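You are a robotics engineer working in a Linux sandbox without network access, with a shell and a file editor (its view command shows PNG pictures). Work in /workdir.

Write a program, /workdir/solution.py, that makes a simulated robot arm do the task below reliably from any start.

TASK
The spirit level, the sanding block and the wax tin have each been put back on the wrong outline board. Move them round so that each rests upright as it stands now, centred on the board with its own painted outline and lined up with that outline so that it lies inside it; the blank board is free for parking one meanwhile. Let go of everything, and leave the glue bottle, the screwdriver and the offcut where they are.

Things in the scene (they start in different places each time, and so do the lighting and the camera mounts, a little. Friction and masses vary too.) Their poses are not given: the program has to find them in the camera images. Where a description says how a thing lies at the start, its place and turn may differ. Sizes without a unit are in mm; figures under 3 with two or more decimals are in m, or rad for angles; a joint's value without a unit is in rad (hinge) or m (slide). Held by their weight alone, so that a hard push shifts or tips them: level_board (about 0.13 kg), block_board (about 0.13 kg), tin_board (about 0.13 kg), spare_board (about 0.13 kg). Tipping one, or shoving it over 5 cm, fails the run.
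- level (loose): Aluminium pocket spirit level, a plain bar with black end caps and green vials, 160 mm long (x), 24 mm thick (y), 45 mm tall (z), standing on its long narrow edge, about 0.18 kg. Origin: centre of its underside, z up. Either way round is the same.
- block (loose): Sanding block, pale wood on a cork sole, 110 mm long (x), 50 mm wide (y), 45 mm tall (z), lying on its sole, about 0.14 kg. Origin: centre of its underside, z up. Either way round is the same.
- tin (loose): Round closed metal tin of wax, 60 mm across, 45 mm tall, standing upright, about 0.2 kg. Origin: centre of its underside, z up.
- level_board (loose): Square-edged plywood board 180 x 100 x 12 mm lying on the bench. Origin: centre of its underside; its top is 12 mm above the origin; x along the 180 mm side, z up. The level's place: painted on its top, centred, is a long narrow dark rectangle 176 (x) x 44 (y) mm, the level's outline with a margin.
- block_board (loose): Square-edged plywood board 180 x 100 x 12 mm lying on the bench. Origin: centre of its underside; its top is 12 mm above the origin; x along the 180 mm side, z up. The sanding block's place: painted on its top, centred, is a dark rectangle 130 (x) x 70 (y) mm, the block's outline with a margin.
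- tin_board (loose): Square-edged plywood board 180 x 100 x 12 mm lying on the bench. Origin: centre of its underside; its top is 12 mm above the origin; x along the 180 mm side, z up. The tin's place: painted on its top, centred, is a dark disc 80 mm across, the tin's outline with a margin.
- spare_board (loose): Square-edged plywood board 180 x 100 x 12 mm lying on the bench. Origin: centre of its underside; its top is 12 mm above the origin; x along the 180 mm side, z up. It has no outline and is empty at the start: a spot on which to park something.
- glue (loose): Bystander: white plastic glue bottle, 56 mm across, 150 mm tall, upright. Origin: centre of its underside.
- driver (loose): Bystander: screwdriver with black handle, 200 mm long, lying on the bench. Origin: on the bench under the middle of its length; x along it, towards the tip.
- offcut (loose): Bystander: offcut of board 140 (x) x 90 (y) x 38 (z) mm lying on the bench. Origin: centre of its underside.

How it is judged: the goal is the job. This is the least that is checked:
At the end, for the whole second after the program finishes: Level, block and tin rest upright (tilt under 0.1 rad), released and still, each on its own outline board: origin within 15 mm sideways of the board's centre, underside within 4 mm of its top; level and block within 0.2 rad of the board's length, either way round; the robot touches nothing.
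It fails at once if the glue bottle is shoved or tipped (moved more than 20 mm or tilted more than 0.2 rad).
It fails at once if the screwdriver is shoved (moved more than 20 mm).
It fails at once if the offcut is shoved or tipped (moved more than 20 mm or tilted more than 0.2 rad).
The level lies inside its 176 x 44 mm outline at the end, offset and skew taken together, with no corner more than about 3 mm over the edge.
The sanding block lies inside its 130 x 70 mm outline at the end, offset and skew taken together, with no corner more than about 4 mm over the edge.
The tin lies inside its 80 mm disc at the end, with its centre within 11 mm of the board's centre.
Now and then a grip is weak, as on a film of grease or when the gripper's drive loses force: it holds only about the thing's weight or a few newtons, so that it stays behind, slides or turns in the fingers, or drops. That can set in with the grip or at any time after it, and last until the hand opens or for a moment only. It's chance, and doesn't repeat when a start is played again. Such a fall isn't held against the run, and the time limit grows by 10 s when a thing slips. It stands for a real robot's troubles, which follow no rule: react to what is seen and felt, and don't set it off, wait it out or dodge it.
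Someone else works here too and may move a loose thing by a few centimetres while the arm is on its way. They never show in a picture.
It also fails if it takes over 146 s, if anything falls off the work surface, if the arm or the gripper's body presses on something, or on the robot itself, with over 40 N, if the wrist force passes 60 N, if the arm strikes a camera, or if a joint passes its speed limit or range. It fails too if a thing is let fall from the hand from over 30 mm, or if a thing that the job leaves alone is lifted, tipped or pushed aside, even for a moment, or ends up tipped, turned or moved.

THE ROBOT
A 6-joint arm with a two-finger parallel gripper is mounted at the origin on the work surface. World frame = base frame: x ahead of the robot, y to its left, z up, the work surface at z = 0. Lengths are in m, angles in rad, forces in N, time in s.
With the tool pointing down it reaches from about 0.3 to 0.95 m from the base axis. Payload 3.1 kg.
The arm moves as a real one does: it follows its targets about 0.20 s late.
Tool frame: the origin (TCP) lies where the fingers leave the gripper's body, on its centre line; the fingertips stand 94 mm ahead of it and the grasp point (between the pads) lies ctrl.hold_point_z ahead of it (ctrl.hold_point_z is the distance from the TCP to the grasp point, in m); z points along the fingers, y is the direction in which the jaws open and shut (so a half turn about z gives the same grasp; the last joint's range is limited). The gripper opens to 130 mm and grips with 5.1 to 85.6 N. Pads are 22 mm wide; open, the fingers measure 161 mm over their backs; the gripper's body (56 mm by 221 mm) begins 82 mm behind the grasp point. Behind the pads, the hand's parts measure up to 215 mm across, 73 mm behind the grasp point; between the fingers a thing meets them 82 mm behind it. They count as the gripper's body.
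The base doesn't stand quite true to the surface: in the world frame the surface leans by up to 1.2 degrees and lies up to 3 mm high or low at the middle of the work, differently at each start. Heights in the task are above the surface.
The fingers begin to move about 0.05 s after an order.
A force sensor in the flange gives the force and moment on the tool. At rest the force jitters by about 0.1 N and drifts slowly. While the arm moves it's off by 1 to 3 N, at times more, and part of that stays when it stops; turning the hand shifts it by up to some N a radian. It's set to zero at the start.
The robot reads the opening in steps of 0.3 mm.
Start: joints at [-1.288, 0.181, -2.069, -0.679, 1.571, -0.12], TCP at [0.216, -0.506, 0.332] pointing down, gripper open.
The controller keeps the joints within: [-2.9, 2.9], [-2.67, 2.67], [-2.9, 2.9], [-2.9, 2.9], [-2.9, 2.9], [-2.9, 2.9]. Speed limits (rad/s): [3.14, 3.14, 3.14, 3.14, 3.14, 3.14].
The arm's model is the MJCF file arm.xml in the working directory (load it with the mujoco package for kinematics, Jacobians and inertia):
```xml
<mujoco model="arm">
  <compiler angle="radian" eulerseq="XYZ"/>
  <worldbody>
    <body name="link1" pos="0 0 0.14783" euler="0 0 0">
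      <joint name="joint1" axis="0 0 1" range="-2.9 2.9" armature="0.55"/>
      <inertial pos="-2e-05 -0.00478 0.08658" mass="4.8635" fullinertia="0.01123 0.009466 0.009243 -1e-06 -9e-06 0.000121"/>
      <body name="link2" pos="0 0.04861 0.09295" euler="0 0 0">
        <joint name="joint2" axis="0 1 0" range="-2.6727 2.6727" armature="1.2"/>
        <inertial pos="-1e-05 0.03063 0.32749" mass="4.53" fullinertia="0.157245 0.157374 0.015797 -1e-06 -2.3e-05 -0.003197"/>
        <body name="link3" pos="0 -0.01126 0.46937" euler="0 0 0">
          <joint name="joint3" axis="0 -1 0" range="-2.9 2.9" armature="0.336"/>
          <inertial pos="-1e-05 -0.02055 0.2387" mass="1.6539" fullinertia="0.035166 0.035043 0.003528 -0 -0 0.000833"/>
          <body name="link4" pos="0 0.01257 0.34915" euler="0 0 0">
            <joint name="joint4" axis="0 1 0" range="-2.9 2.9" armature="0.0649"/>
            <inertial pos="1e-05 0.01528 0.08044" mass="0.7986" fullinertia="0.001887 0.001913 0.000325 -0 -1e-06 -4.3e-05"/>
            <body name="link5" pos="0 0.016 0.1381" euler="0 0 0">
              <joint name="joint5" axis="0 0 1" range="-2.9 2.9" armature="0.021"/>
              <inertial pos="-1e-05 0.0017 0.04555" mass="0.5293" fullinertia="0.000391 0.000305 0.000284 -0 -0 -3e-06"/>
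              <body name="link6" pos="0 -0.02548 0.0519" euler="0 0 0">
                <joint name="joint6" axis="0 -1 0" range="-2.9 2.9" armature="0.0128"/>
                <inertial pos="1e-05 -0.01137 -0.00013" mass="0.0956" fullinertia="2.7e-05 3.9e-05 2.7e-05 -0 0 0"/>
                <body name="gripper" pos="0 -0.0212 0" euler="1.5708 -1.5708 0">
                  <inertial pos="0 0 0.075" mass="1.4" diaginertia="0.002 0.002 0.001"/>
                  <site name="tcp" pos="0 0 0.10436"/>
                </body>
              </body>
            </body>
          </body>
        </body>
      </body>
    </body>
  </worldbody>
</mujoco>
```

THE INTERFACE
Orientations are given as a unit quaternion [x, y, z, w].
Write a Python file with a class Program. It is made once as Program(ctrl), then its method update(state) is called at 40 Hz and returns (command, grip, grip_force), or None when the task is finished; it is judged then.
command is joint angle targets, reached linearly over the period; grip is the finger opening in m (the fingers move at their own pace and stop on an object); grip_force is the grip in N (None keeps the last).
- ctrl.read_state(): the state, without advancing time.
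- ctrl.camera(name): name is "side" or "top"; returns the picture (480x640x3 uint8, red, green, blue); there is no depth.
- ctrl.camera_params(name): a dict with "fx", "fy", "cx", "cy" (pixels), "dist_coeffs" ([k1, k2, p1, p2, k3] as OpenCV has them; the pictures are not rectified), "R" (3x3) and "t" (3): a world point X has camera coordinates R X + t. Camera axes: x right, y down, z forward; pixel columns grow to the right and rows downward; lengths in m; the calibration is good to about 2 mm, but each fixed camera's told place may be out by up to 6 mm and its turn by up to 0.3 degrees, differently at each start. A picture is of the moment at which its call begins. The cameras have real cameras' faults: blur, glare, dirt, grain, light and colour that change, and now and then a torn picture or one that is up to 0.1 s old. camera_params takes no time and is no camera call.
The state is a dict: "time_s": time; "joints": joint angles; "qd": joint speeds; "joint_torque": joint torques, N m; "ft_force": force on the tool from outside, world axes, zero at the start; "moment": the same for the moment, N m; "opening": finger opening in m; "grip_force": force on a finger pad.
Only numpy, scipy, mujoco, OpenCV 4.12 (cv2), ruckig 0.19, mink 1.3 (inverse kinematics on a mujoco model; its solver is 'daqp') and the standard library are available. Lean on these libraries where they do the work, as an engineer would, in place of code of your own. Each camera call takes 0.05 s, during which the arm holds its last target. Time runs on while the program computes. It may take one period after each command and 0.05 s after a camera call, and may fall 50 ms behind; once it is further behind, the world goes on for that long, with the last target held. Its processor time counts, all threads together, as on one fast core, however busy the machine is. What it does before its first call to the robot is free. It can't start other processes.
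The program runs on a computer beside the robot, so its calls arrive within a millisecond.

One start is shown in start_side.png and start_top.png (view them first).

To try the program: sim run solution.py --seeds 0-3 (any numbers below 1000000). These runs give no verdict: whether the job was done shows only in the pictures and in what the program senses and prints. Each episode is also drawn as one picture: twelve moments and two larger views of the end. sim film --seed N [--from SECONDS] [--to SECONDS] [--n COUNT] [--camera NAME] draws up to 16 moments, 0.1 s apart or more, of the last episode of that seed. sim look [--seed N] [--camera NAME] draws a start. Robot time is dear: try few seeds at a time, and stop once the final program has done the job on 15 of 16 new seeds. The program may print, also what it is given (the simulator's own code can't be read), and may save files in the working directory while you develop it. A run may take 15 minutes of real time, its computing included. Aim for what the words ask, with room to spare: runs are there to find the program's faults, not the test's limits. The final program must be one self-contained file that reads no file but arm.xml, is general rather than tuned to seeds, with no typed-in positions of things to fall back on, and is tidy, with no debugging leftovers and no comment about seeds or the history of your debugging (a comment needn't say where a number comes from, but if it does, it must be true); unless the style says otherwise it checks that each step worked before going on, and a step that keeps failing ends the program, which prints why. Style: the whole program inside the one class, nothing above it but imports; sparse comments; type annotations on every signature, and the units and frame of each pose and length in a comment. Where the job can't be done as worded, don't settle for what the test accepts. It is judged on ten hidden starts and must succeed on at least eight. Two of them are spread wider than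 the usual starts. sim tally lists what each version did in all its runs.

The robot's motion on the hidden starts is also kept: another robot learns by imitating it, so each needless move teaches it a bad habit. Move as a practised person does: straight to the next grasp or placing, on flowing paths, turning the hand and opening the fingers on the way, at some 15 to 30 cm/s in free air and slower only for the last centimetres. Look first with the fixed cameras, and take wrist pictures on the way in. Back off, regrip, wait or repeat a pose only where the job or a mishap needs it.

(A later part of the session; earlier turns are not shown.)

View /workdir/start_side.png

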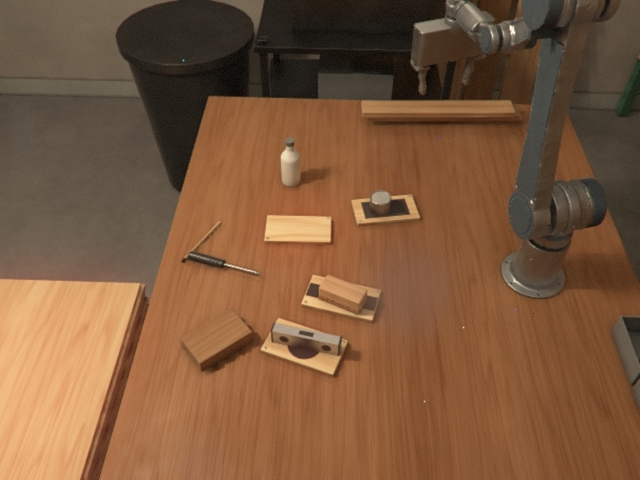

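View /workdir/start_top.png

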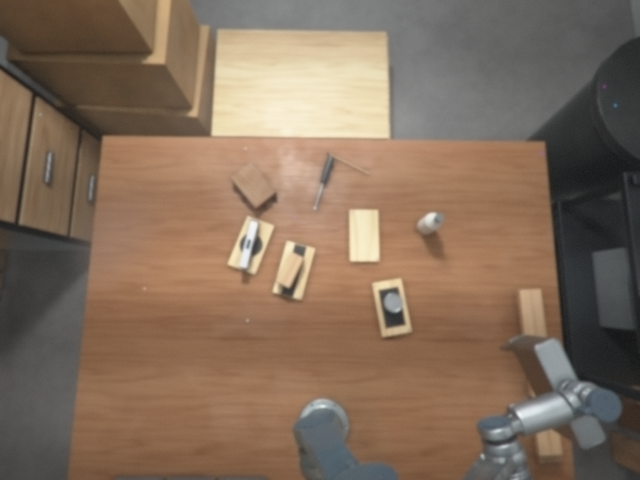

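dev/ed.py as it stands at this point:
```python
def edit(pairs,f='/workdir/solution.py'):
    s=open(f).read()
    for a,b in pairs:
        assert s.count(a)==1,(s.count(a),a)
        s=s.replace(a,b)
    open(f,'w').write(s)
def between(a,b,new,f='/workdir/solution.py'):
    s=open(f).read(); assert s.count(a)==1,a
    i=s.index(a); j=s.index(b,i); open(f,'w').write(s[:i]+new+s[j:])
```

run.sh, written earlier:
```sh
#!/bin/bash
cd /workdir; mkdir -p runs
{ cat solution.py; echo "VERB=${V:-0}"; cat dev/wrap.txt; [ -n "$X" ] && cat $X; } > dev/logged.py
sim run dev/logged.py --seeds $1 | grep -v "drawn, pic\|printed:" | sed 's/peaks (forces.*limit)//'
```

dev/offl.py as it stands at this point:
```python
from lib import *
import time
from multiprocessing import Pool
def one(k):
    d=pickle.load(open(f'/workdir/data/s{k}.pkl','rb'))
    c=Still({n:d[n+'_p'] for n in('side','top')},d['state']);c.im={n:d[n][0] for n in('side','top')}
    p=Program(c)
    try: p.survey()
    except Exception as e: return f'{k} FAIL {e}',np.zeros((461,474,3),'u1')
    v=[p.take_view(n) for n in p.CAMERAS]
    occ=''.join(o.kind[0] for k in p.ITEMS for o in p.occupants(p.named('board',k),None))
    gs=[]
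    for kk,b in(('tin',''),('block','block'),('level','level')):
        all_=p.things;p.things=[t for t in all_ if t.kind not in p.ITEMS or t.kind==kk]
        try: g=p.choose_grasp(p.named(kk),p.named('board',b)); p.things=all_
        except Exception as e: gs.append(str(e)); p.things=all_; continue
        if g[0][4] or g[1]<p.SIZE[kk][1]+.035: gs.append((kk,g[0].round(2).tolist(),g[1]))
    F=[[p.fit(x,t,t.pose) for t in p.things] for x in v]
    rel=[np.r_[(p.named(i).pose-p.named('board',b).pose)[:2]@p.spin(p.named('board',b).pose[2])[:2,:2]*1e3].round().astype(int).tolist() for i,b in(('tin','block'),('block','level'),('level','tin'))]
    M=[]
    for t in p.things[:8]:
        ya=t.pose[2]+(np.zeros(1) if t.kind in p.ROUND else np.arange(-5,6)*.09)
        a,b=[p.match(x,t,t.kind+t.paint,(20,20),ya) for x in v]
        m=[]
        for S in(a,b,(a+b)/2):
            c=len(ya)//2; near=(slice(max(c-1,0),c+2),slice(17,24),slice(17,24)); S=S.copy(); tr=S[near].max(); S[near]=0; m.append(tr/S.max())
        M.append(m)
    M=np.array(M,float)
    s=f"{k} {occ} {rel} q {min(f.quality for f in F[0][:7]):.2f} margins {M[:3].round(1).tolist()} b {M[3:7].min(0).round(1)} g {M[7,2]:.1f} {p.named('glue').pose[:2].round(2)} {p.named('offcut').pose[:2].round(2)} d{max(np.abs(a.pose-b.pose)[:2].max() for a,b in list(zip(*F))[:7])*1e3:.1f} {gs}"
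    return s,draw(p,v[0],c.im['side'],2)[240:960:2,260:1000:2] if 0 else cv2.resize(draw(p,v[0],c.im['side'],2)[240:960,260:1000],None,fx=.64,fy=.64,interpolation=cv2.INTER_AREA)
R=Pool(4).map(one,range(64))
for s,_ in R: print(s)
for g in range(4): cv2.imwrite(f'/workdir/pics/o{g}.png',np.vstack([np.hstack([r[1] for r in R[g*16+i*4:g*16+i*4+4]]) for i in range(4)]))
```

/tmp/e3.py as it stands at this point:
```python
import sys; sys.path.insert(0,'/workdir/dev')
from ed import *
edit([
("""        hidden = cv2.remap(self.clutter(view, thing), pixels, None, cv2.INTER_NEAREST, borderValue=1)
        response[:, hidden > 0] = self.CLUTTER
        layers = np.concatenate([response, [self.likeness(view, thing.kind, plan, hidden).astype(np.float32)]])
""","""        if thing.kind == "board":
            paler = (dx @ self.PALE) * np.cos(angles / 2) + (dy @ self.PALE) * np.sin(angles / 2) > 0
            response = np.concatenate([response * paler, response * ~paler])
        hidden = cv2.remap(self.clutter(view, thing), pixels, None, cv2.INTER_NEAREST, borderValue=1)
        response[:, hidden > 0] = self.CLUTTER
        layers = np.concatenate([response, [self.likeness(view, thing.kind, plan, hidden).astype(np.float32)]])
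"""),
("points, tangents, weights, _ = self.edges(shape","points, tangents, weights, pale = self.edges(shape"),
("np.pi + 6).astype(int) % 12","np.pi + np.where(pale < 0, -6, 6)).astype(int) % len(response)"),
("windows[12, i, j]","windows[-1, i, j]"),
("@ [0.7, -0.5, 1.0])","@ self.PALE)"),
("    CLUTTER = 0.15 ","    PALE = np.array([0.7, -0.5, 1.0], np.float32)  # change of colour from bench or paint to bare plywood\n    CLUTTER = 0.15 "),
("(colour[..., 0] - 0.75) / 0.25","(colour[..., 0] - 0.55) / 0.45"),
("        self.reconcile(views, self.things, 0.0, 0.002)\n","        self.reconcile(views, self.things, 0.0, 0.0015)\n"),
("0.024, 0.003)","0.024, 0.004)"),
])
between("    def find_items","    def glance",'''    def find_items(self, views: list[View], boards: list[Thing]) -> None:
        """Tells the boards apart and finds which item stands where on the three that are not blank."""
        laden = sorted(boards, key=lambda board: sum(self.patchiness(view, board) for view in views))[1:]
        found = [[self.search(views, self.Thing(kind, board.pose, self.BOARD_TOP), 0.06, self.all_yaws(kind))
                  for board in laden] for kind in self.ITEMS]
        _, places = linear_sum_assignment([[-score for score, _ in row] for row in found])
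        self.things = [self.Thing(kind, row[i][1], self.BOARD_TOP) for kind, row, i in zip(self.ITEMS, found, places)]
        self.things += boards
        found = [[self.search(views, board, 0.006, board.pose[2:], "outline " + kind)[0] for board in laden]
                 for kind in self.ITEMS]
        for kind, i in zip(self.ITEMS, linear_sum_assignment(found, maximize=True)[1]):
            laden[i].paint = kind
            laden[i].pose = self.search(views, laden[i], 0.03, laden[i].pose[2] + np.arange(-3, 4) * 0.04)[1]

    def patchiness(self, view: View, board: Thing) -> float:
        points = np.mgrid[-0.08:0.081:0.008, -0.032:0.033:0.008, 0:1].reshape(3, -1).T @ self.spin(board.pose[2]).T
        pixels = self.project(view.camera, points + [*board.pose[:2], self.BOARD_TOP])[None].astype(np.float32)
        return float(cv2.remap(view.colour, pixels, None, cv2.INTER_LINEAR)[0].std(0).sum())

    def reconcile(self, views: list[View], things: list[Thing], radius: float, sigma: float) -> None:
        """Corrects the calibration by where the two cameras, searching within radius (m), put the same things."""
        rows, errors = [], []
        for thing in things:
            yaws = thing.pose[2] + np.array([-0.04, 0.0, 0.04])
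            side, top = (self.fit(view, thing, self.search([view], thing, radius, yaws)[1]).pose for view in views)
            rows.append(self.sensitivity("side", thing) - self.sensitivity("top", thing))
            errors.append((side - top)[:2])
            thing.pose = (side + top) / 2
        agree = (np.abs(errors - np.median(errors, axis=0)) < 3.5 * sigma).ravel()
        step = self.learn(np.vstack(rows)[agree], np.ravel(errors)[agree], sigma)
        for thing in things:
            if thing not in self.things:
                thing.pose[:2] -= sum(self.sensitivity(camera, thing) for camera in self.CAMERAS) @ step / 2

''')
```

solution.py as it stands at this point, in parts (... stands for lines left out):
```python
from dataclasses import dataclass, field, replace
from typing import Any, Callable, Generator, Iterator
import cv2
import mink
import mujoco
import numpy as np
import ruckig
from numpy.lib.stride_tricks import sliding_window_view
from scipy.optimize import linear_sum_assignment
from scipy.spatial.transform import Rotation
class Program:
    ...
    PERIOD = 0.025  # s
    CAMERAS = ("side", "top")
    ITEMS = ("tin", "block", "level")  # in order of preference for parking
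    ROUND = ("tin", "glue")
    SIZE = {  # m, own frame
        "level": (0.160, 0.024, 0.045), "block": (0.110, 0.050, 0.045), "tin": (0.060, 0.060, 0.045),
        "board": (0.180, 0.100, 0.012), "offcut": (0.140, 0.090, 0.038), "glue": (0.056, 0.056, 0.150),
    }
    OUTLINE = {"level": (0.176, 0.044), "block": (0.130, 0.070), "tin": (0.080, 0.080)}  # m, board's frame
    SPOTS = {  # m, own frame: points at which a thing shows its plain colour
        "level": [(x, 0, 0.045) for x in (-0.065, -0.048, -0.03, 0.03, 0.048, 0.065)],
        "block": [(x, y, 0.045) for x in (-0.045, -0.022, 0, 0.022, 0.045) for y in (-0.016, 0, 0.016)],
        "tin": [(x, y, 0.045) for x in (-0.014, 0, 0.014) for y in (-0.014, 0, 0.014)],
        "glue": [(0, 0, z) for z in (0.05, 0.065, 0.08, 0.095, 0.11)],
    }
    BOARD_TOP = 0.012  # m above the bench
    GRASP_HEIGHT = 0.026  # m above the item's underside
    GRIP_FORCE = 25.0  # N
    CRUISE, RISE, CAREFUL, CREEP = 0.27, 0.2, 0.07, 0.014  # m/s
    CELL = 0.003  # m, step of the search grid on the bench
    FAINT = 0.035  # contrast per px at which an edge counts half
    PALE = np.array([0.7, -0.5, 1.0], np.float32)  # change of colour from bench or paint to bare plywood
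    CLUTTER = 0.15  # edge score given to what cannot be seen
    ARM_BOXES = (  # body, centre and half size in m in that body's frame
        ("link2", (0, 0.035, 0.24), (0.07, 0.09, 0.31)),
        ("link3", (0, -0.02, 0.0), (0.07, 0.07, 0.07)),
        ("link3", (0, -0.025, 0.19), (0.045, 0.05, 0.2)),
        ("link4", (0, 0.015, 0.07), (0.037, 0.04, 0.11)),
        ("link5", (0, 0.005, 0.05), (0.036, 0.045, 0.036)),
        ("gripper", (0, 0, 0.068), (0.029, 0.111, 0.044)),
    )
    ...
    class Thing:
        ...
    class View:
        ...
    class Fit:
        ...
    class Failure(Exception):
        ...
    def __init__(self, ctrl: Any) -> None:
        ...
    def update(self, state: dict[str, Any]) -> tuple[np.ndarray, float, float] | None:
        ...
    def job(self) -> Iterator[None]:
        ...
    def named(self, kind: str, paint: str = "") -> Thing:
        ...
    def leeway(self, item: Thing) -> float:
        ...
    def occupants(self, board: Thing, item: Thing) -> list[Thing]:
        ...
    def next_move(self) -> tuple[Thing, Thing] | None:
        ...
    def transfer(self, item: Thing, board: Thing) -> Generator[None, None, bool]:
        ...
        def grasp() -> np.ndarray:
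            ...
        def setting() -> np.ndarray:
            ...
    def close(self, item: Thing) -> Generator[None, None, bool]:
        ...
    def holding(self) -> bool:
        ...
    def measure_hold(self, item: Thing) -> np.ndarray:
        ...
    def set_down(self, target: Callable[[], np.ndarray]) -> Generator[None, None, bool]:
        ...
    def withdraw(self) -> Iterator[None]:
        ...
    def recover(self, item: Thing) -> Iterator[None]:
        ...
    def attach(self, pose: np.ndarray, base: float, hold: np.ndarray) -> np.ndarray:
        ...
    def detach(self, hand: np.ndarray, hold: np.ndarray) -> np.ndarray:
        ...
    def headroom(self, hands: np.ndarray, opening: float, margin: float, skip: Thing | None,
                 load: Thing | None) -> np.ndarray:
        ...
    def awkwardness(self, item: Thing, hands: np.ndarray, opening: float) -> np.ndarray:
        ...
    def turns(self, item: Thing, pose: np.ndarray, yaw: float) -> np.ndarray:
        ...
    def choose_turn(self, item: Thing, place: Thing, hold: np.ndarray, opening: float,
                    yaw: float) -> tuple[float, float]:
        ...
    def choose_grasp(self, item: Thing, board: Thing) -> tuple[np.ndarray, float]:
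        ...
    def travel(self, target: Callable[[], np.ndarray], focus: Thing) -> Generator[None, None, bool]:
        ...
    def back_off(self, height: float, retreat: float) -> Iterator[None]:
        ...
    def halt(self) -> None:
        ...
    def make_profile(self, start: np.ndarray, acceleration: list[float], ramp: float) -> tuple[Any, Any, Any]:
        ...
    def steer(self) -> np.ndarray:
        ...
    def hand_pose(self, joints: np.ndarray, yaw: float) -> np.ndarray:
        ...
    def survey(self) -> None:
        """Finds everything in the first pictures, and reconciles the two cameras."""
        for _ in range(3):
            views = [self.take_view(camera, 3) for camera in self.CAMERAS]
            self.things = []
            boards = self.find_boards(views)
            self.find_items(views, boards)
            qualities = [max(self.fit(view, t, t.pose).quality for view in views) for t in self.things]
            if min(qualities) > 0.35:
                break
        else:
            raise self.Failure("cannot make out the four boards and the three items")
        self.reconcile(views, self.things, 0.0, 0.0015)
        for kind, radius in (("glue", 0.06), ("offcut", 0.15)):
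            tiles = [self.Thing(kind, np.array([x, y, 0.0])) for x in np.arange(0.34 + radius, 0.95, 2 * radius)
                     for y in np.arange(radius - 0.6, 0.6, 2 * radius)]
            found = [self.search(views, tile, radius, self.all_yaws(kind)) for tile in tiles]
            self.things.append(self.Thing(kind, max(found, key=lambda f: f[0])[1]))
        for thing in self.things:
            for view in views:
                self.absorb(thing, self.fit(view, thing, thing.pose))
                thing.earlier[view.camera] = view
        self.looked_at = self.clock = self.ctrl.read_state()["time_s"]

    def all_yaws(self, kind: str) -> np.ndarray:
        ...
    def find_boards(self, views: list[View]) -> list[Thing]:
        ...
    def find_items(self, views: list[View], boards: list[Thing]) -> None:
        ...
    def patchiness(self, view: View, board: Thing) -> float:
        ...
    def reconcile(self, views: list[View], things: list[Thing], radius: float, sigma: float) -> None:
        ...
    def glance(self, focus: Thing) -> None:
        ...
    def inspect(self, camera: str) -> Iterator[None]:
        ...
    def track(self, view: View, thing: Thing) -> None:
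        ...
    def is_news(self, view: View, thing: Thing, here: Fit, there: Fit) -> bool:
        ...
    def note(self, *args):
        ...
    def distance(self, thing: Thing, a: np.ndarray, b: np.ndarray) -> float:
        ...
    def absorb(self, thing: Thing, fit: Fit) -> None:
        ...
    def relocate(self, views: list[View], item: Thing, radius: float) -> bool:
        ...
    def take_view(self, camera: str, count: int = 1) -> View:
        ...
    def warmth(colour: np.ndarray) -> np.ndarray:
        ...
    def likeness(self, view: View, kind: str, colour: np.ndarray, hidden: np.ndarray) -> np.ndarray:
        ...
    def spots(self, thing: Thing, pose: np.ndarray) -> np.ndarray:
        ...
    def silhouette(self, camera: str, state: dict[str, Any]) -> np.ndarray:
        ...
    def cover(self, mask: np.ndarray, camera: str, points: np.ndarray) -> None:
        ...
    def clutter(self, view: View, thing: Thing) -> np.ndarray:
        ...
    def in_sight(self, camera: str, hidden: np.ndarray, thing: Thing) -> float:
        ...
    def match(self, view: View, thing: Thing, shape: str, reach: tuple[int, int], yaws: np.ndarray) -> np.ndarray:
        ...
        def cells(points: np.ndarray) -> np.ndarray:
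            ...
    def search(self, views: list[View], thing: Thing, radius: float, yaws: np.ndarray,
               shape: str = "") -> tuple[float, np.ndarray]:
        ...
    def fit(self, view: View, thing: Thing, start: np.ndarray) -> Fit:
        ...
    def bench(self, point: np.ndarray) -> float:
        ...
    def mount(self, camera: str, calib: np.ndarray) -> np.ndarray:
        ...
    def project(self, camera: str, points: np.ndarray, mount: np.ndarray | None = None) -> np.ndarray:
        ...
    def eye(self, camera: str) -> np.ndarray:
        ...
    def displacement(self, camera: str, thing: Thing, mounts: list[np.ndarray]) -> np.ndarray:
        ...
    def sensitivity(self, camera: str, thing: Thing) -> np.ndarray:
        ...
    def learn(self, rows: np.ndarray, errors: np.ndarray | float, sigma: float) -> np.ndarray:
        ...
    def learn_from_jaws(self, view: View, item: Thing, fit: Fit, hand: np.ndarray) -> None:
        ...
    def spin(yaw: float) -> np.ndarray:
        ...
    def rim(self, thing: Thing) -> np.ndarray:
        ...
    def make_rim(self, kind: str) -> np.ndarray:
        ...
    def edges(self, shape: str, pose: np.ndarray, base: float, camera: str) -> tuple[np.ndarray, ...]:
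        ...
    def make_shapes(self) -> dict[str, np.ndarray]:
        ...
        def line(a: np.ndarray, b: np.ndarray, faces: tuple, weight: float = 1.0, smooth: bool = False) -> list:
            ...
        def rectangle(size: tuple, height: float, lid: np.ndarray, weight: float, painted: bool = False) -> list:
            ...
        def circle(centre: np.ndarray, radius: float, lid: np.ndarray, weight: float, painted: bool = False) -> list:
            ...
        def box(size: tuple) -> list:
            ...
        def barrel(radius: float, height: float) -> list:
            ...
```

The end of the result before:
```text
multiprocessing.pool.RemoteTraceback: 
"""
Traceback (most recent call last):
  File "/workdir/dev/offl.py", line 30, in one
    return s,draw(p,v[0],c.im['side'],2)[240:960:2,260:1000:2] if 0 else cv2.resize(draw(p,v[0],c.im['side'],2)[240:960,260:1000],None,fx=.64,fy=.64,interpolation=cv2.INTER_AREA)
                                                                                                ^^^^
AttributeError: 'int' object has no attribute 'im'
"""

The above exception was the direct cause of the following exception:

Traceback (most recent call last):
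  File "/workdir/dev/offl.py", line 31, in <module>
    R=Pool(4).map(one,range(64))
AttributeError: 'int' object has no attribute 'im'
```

```bash
cd /workdir; sed -i 's/c=len(ya)\/\/2; near=(slice(max(c-1,0),c+2)/cc=len(ya)\/\/2; near=(slice(max(cc-1,0),cc+2)/' dev/offl.py; OMP_NUM_THREADS=1 python dev/offl.py | tr -d ','
```

```text
0 ltb [[11 3] [3 4] [-2 -3]] q 0.57 margins [[2.6 1.6 2.3] [1.4 1.1 1.5] [1.7 1.2 1.4]] b [1.4 1.2 1.3] g 1.6 [ 0.74 -0.32] [0.77 0.36] d1.0 []
1 ltb [[12 5] [2 -5] [-3 -5]] q 0.71 margins [[1.8 1.6 1.8] [1.6 1.2 1.5] [1.4 1.2 1.3]] b [1.5 1.2 1.3] g 1.5 [ 0.68 -0.33] [0.79 0.37] d1.9 []
2 ltb [[22 6] [-1 5] [-2 -6]] q 0.57 margins [[2.3 1.6 1.9] [1.6 1.1 1.5] [1.5 1.1 1.4]] b [1.2 1.2 1.2] g 1.5 [ 0.71 -0.33] [0.73 0.28] d0.8 []
3 ltb [[3 6] [0 8] [1 -6]] q 0.64 margins [[1.8 3.2 2.7] [1.6 1.0 1.3] [1.7 1.1 1.4]] b [1.3 1.2 1.3] g 1.6 [ 0.71 -0.3 ] [0.68 0.27] d1.1 []
4 ltb [[11 -8] [0 10] [-4 3]] q 0.53 margins [[3.0 2.2 2.5] [1.1 1.1 1.2] [1.9 1.3 1.6]] b [1.4 1.3 1.3] g 1.5 [ 0.72 -0.33] [0.73 0.32] d2.1 []
5 ltb [[23 -11] [-7 10] [4 -12]] q 0.61 margins [[2.0 1.6 1.8] [1.3 1.5 1.4] [1.5 1.2 1.4]] b [1.2 1.2 1.3] g 1.5 [ 0.7  -0.33] [0.73 0.37] d1.9 []
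6 ltb [[-36 -4] [1 -9] [7 -1]] q 0.68 margins [[2.5 1.7 2.0] [1.4 1.3 1.5] [1.7 1.2 1.5]] b [1.3 1.2 1.2] g 1.4 [ 0.72 -0.32] [0.74 0.33] d1.8 []
7 ltb [[-17 -5] [-1 11] [2 11]] q 0.68 margins [[2.6 2.6 2.8] [1.5 1.2 1.5] [1.6 1.2 1.4]] b [1.3 1.2 1.3] g 1.5 [ 0.69 -0.31] [0.79 0.39] d1.8 []
8 ltb [[3 2] [-2 -2] [2 3]] q 0.72 margins [[2.7 2.9 3.0] [1.3 1.2 1.4] [1.7 1.2 1.4]] b [1.3 1.2 1.3] g 1.6 [ 0.72 -0.3 ] [0.7  0.28] d1.2 []
9 ltb [[-6 -10] [3 8] [3 -4]] q 0.41 margins [[3.0 2.9 4.3] [1.4 1.3 1.4] [1.6 1.2 1.5]] b [1.4 1.2 1.3] g 1.6 [ 0.71 -0.3 ] [0.74 0.29] d1.6 []
10 ltb [[-11 10] [-6 3] [-5 9]] q 0.65 margins [[2.2 1.9 2.2] [1.5 1.1 1.5] [1.7 1.2 1.4]] b [1.3 1.2 1.2] g 1.5 [ 0.66 -0.35] [0.6  0.26] d1.3 []
11 ltb [[3 -1] [-6 8] [5 1]] q 0.69 margins [[2.8 2.2 2.6] [1.3 1.3 1.3] [1.7 1.3 1.6]] b [1.4 1.2 1.3] g 1.6 [ 0.68 -0.34] [0.74 0.33] d0.6 []
12 ltb [[11 -6] [-1 0] [7 9]] q 0.68 margins [[1.7 2.4 2.7] [1.4 1.2 1.3] [1.7 1.2 1.5]] b [1.4 1.2 1.3] g 1.6 [ 0.71 -0.3 ] [0.84 0.47] d0.9 []
13 ltb [[12 0] [-8 -1] [-4 -7]] q 0.69 margins [[2.4 1.7 2.1] [1.3 1.2 1.3] [1.7 1.1 1.4]] b [1.4 1.2 1.3] g 1.4 [ 0.74 -0.28] [0.71 0.3 ] d2.9 []
14 ltb [[4 3] [-9 9] [7 -4]] q 0.60 margins [[2.5 3.5 3.8] [1.3 1.2 1.3] [1.7 1.2 1.4]] b [1.3 1.2 1.2] g 1.3 [ 0.74 -0.29] [0.69 0.39] d1.3 []
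15 ltb [[-2 9] [-4 2] [1 10]] q 0.56 margins [[2.6 2.0 2.2] [1.4 1.1 1.4] [1.4 1.2 1.3]] b [1.4 1.3 1.4] g 1.5 [ 0.69 -0.3 ] [0.79 0.41] d2.2 []
16 ltb [[42 1] [11 -14] [-1 -5]] q 0.61 margins [[2.2 2.7 2.5] [1.3 1.2 1.3] [1.4 1.3 1.4]] b [1.3 1.1 1.2] g 0.6 [ 0.68 -0.33] [0.82 0.46] d1.1 []
17 ltb [[4 1] [-2 -5] [-9 -8]] q 0.55 margins [[1.8 2.2 1.9] [1.3 1.1 1.2] [1.6 1.1 1.4]] b [1.3 1.3 1.3] g 1.4 [ 0.75 -0.32] [0.71 0.33] d2.4 []
18 ltb [[-4 -1] [11 -2] [1 9]] q 0.49 margins [[2.2 2.3 2.3] [1.2 1.3 1.4] [1.3 1.2 1.3]] b [1.3 1.2 1.3] g 0.7 [ 0.69 -0.3 ] [0.73 0.35] d1.0 []
19 ltb [[16 -10] [-3 2] [2 4]] q 0.66 margins [[1.5 1.9 1.7] [1.4 1.0 1.5] [1.6 1.2 1.4]] b [1.4 1.2 1.3] g 1.4 [ 0.66 -0.31] [0.68 0.34] d2.3 []
20 ltb [[3 -8] [-1 -2] [-3 -9]] q 0.68 margins [[3.3 1.9 2.4] [1.2 1.1 1.2] [1.6 1.2 1.4]] b [1.4 1.2 1.3] g 1.4 [ 0.67 -0.36] [0.74 0.31] d1.6 []
21 ltb [[-3 4] [-11 2] [7 -3]] q 0.68 margins [[1.5 1.6 1.6] [1.4 1.2 1.4] [1.6 1.2 1.4]] b [1.3 1.2 1.3] g 1.5 [ 0.73 -0.33] [0.84 0.37] d1.5 []
22 ltb [[-24 -1] [9 2] [-2 10]] q 0.68 margins [[2.2 2.4 2.3] [1.4 1.1 1.4] [1.5 1.2 1.5]] b [1.4 1.2 1.3] g 1.7 [ 0.75 -0.36] [0.74 0.47] d1.0 []
23 ltb [[2 9] [8 -5] [1 6]] q 0.68 margins [[1.7 2.3 2.2] [1.3 1.0 1.3] [1.5 1.2 1.4]] b [1.3 1.2 1.2] g 1.3 [ 0.73 -0.3 ] [0.71 0.28] d1.7 []
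24 ltb [[7 -4] [-9 1] [-6 3]] q 0.70 margins [[2.3 2.6 2.5] [1.3 1.3 1.3] [1.5 1.1 1.3]] b [1.3 1.2 1.2] g 1.4 [ 0.67 -0.3 ] [0.72 0.33] d1.5 []
25 ltb [[32 3] [3 -10] [-3 -2]] q 0.63 margins [[1.8 2.0 2.0] [1.3 1.3 1.3] [1.6 1.3 1.4]] b [1.3 1.2 1.3] g 1.6 [ 0.7  -0.31] [0.68 0.31] d1.9 []
26 ltb [[-28 -4] [-9 10] [4 -1]] q 0.74 margins [[2.0 1.9 2.1] [1.4 1.1 1.5] [1.6 1.3 1.4]] b [1.4 1.2 1.3] g 1.4 [ 0.7  -0.31] [0.69 0.34] d1.0 []
27 ltb [[29 -6] [1 8] [0 9]] q 0.61 margins [[2.0 1.8 2.0] [1.4 1.1 1.4] [1.5 1.4 1.4]] b [1.5 1.2 1.4] g 1.5 [ 0.71 -0.35] [0.69 0.36] d1.5 []
28 ltb [[-17 3] [7 -9] [1 -12]] q 0.64 margins [[2.8 2.2 2.9] [1.3 1.1 1.2] [1.4 1.3 1.3]] b [1.2 1.1 1.2] g 1.3 [ 0.73 -0.26] [0.71 0.41] d2.0 []
29 ltb [[0 -4] [13 11] [-8 11]] q 0.60 margins [[3.1 1.9 2.5] [1.5 1.1 1.4] [1.7 1.2 1.4]] b [1.2 1.2 1.2] g 1.5 [ 0.66 -0.28] [0.64 0.32] d1.7 []
30 ltb [[-6 -7] [1 -8] [-8 8]] q 0.68 margins [[2.5 2.1 2.6] [1.3 1.1 1.4] [1.8 1.3 1.6]] b [1.3 1.2 1.2] g 1.5 [ 0.7  -0.33] [0.68 0.34] d1.5 []
31 ltb [[-25 10] [9 10] [0 9]] q 0.55 margins [[2.0 2.6 2.3] [1.2 1.0 1.6] [1.4 1.2 1.3]] b [1.4 1.3 1.4] g 1.5 [ 0.66 -0.29] [0.72 0.31] d1.6 []
32 ltb [[-14 3] [-9 -9] [-8 -6]] q 0.70 margins [[2.4 2.1 2.4] [1.5 1.3 1.4] [1.6 1.2 1.4]] b [1.3 1.2 1.2] g 1.5 [ 0.67 -0.29] [0.66 0.3 ] d1.5 [('block' [-0.02 0.0 0.03 0.0 -0.7] 0.09) ('level' [0.02 0.0 0.03 0.0 0.7] 0.064)]
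33 ltb [[-7 0] [-7 -4] [1 -1]] q 0.54 margins [[2.6 2.2 2.7] [1.5 1.3 1.4] [1.6 1.2 1.4]] b [1.4 1.3 1.4] g 1.5 [ 0.68 -0.3 ] [0.72 0.31] d1.1 []
34 ltb [[-2 3] [-22 10] [2 -10]] q 0.66 margins [[2.6 2.0 2.2] [1.5 0.9 1.4] [1.4 1.2 1.4]] b [1.2 1.1 1.2] g 1.7 [ 0.7  -0.31] [0.66 0.28] d1.4 []
35 ltb [[24 2] [-12 7] [-2 10]] q 0.66 margins [[1.9 1.4 1.7] [1.3 1.2 1.3] [1.5 1.1 1.4]] b [1.3 1.2 1.2] g 1.3 [ 0.67 -0.32] [0.73 0.36] d1.8 []
36 ltb [[-8 4] [6 3] [7 4]] q 0.73 margins [[2.8 3.0 2.9] [1.2 1.1 1.3] [1.5 1.2 1.4]] b [1.3 1.2 1.3] g 1.4 [ 0.73 -0.29] [0.68 0.31] d2.0 []
37 ltb [[-6 12] [-4 -9] [-7 -5]] q 0.61 margins [[2.4 2.1 2.5] [1.5 1.3 1.5] [1.6 1.2 1.5]] b [1.2 1.2 1.2] g 1.6 [ 0.7  -0.29] [0.68 0.26] d2.6 []
38 ltb [[39 0] [1 5] [-6 9]] q 0.73 margins [[2.3 1.6 1.9] [1.3 1.3 1.5] [1.6 1.3 1.5]] b [1.3 1.3 1.3] g 1.3 [ 0.74 -0.33] [0.68 0.36] d3.8 []
39 ltb [[-28 7] [5 0] [4 -9]] q 0.59 margins [[2.6 2.7 3.2] [1.2 1.2 1.4] [1.5 1.1 1.4]] b [1.3 1.2 1.3] g 1.5 [ 0.71 -0.31] [0.77 0.32] d1.9 []
40 ltb [[9 1] [5 1] [5 -8]] q 0.54 margins [[2.2 1.8 2.3] [1.5 1.3 1.3] [1.5 1.2 1.4]] b [1.3 1.2 1.3] g 1.2 [ 0.73 -0.34] [0.72 0.29] d5.7 []
41 ltb [[17 -7] [7 10] [4 -7]] q 0.66 margins [[2.4 2.0 2.4] [1.3 1.1 1.4] [1.4 1.2 1.3]] b [1.3 1.2 1.3] g 1.4 [ 0.74 -0.37] [0.67 0.32] d1.4 []
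42 ltb [[-19 1] [-9 7] [6 1]] q 0.46 margins [[2.5 1.5 2.0] [1.3 1.2 1.3] [1.5 1.2 1.4]] b [1.3 1.2 1.2] g 1.4 [ 0.69 -0.29] [0.68 0.28] d2.6 []
43 ltb [[24 6] [-11 -9] [0 5]] q 0.72 margins [[2.4 2.1 2.6] [1.2 1.3 1.4] [1.7 1.1 1.5]] b [1.2 1.3 1.2] g 1.4 [ 0.73 -0.32] [0.7  0.34] d0.8 []
44 ltb [[-18 -6] [12 -4] [-1 -6]] q 0.55 margins [[1.4 2.2 1.9] [1.5 1.1 1.3] [1.6 1.3 1.5]] b [1.3 1.1 1.2] g 1.4 [ 0.78 -0.35] [0.72 0.32] d4.1 []
45 ltb [[12 -10] [-4 -7] [2 -11]] q 0.64 margins [[2.2 1.9 2.4] [1.5 1.0 1.5] [1.8 1.2 1.4]] b [1.3 1.2 1.3] g 1.5 [ 0.68 -0.31] [0.72 0.29] d1.9 []
46 ltb [[-7 -6] [-1 11] [-6 12]] q 0.65 margins [[1.5 1.8 1.7] [1.4 1.3 1.4] [1.8 1.2 1.5]] b [1.4 1.2 1.3] g 1.4 [ 0.67 -0.33] [0.68 0.34] d2.1 []
47 ltb [[26 5] [-11 -3] [7 10]] q 0.68 margins [[1.5 1.4 1.8] [1.5 0.9 1.2] [1.5 1.2 1.4]] b [1.4 1.2 1.3] g 1.5 [ 0.69 -0.3 ] [0.68 0.38] d2.7 []
48 ltb [[-37 -6] [-18 -6] [4 -5]] q 0.58 margins [[2.0 2.0 2.1] [1.1 1.2 1.2] [1.6 1.1 1.4]] b [1.1 1.2 1.2] g 1.6 [ 0.75 -0.3 ] [0.73 0.29] d1.8 []
49 ltb [[16 3] [6 -10] [4 -11]] q 0.67 margins [[2.3 2.3 2.3] [1.2 1.2 1.2] [1.7 1.2 1.4]] b [1.3 1.2 1.2] g 1.4 [ 0.68 -0.29] [0.73 0.35] d1.5 []
50 ltb [[6 -2] [14 -12] [-7 2]] q 0.51 margins [[2.2 2.8 2.6] [1.4 1.1 1.3] [1.6 1.2 1.4]] b [1.3 1.1 1.2] g 1.5 [ 0.74 -0.37] [0.68 0.3 ] d1.0 []
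51 ltb [[-44 7] [-12 10] [-4 -12]] q 0.65 margins [[1.7 1.7 1.7] [1.3 1.0 1.4] [1.7 1.2 1.4]] b [1.4 1.2 1.3] g 1.3 [ 0.68 -0.3 ] [0.66 0.3 ] d2.3 []
52 ltb [[17 2] [-19 3] [-6 -1]] q 0.50 margins [[2.3 2.9 3.3] [1.1 1.3 1.3] [1.4 1.1 1.2]] b [1.3 1.1 1.3] g 1.3 [ 0.69 -0.31] [0.71 0.29] d2.4 []
53 ltb [[-12 -9] [6 -9] [5 -2]] q 0.56 margins [[2.4 3.3 3.1] [1.3 1.1 1.2] [1.5 1.2 1.3]] b [1.3 1.2 1.2] g 1.3 [ 0.64 -0.32] [0.68 0.29] d2.2 []
54 ltb [[-23 -1] [7 -7] [9 6]] q 0.66 margins [[1.8 2.3 2.3] [1.5 1.1 1.5] [1.7 1.1 1.5]] b [1.3 1.2 1.2] g 1.6 [ 0.66 -0.3 ] [0.66 0.32] d1.5 []
55 ltb [[-27 -11] [2 -6] [9 -3]] q 0.67 margins [[2.4 1.9 2.3] [1.5 1.3 1.5] [1.4 1.2 1.4]] b [1.3 1.2 1.3] g 1.6 [ 0.65 -0.35] [0.68 0.29] d1.2 []
56 ltb [[-6 -6] [4 13] [-2 5]] q 0.64 margins [[2.6 2.7 2.9] [1.5 1.5 1.5] [1.5 1.2 1.4]] b [1.3 1.2 1.2] g 1.8 [ 0.71 -0.28] [0.72 0.35] d2.2 []
57 ltb [[18 0] [-8 13] [-4 -3]] q 0.65 margins [[2.1 1.6 2.3] [1.4 1.2 1.4] [1.6 1.2 1.4]] b [1.3 1.2 1.3] g 1.5 [ 0.7 -0.3] [0.74 0.31] d2.5 []
58 ltb [[27 5] [19 8] [1 1]] q 0.69 margins [[2.2 1.0 1.5] [1.3 1.0 1.3] [1.4 1.2 1.3]] b [1.2 1.1 1.2] g 1.9 [ 0.73 -0.34] [0.73 0.35] d1.3 []
59 ltb [[4 1] [9 8] [0 -4]] q 0.62 margins [[1.9 2.2 2.4] [1.5 1.1 1.4] [1.4 1.2 1.3]] b [1.4 1.3 1.4] g 1.4 [ 0.73 -0.27] [0.73 0.27] d1.2 []
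60 ltb [[-7 -2] [12 10] [-2 -9]] q 0.42 margins [[2.0 2.5 2.8] [1.3 1.4 1.4] [1.5 1.2 1.3]] b [1.4 1.1 1.3] g 1.4 [ 0.66 -0.33] [0.71 0.29] d2.1 []
61 ltb [[-28 -8] [-2 -6] [3 9]] q 0.66 margins [[2.0 2.2 2.1] [1.2 1.0 1.3] [1.7 1.1 1.5]] b [1.3 1.2 1.2] g 1.3 [ 0.67 -0.3 ] [0.74 0.33] d1.3 []
62 ltb [[-2 -3] [13 -1] [4 -3]] q 0.71 margins [[2.6 2.2 2.6] [1.4 1.2 1.5] [1.6 1.1 1.4]] b [1.3 1.2 1.2] g 1.4 [ 0.67 -0.3 ] [0.73 0.3 ] d1.3 []
63 ltb [[4 -4] [0 5] [-9 -11]] q 0.67 margins [[2.1 2.3 2.5] [1.4 1.2 1.4] [1.7 1.2 1.4]] b [1.4 1.2 1.3] g 1.6 [ 0.67 -0.26] [0.75 0.35] d1.1 []
```

```bash
cd /workdir; cat > /tmp/e4.py <<'E'
import sys; sys.path.insert(0,'/workdir/dev')
from ed import *
edit([("""            self.things.append(self.Thing(kind, max(found, key=lambda f: f[0])[1]))
""","""            found = [self.search(views, self.Thing(kind, pose), 0.045, self.all_yaws(kind))
                     for _, pose in sorted(found, key=lambda f: -f[0])[:3]]
            self.things.append(self.Thing(kind, max(found, key=lambda f: f[0])[1]))
""")])
E
python /tmp/e4.py; OMP_NUM_THREADS=1 python dev/offl.py | grep -o " g [0-9.]*" | sort | uniq -c; dev/run.sh 12,16,20,31,32,34,40,48
```

```text
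      1  g 1.2
      9  g 1.3
     17  g 1.4
     22  g 1.5
     11  g 1.6
      1  g 1.7
      2  g 1.8
      1  g 1.9
seed 12: ran (30.8 s, 1.0 s of it while the program computed)
  : {'wrist_N': 6.43, 'joint_speed': 0.48}
    runs/r013
      6.50 grip 18.2 tin h 0.039
      6.62 grip 25.0 tin h 0.042
    The level has moved.
        at 18.2, hand [ 0.436 -0.153  0.088  0.114 -0.001]
    The level has moved.
        at 18.7, hand [ 0.447 -0.25   0.079  0.264  0.002]
    Done: each item is seen inside its own outline.
       tin (-0.1,-0.8,0.000) room 9.2 | block (1.3,0.3,-0.022) room 8.1 | level (-0.4,-2.1,-0.015) room 6.6
seed 16: ran (30.03 s, 1.01 s of it while the program computed)
  : {'wrist_N': 8.54, 'joint_speed': 0.52}
    runs/r012
      10.03 grip 14.9 block h 0.038
    The block slipped from the fingers.
      10.5 recover block at [ 0.576 -0.062 -0.006]
      11.5 found [ 0.582 -0.06  -0.028] 0.012
      11.5 block->block
      15.6 level->level
      22.6 tin->tin
    Done: each item is seen inside its own outline.
       tin (3.6,-3.0,0.000) room 5.3 | block (-1.0,-0.7,0.006) room 8.9 | level (0.0,-0.5,-0.004) room 7.9
seed 20: ran (31.62 s, 0.99 s of it while the program computed)
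  : {'wrist_N': 7.57, 'joint_speed': 0.34}
    runs/r010
    Done: each item is seen inside its own outline.
       tin (2.6,2.0,0.000) room 6.7 | block (1.3,0.2,-0.008) room 8.5 | level (1.1,-1.2,0.000) room 6.9
seed 31: ran (28.98 s, 1.16 s of it while the program computed)
  : {'wrist_N': 6.12, 'joint_speed': 0.35}
    runs/r011
    Done: each item is seen inside its own outline.
       tin (1.5,-2.6,0.000) room 7.0 | block (0.8,-2.0,0.005) room 7.7 | level (3.2,-0.3,-0.001) room 4.8
seed 32: ran (31.37 s, 1.05 s of it while the program computed)
  : {'wrist_N': 7.72, 'joint_speed': 0.46}
    runs/r014
    Done: each item is seen inside its own outline.
       tin (0.4,1.2,0.000) room 8.7 | block (1.6,-1.2,-0.062) room 5.5 | level (0.8,-0.6,-0.001) room 7.2
seed 34: ran (32.62 s, 0.99 s of it while the program computed)
  : {'wrist_N': 6.35, 'joint_speed': 0.4}
    runs/r015
      4.14 grip 18.7 tin h 0.039
    The tin slipped from the fingers.
      4.5 recover tin at [ 0.544 -0.415 -0.972]
      5.5 found [ 0.542 -0.419  0.   ] 0.012
      5.5 tin->spare
      9.8 block->block
      15.8 level->level
      23.7 tin->tin
    Done: each item is seen inside its own outline.
       tin (2.0,-0.1,0.000) room 8.0 | block (2.2,3.2,0.018) room 5.7 | level (-0.0,1.3,0.002) room 8.0
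seed 40: ran (26.57 s, 0.97 s of it while the program computed)
  : {'wrist_N': 9.9, 'joint_speed': 0.47}
    runs/r016
    Done: each item is seen inside its own outline.
       tin (0.3,0.2,0.000) room 9.7 | block (0.2,0.6,0.010) room 8.8 | level (0.2,-3.1,0.004) room 6.6
seed 48: ran (34.02 s, 1.14 s of it while the program computed)
  : {'wrist_N': 9.14, 'joint_speed': 0.48}
    runs/r017
      12.64 grip 18.7 block h 0.039
      12.77 grip 25.0 block h 0.042
      19.32 grip 18.7 level h 0.039
    The level slipped from the fingers.
      19.7 recover level at [ 0.524  0.087 -0.178]
      21.0 found [ 0.525  0.088 -0.193] 0.012
      21.0 level->level
      26.1 tin->tin
    Done: each item is seen inside its own outline.
       tin (1.9,-0.3,0.000) room 8.1 | block (0.5,-2.7,-0.009) room 6.8 | level (-0.3,-1.8,-0.010) room 7.4
8 run
```

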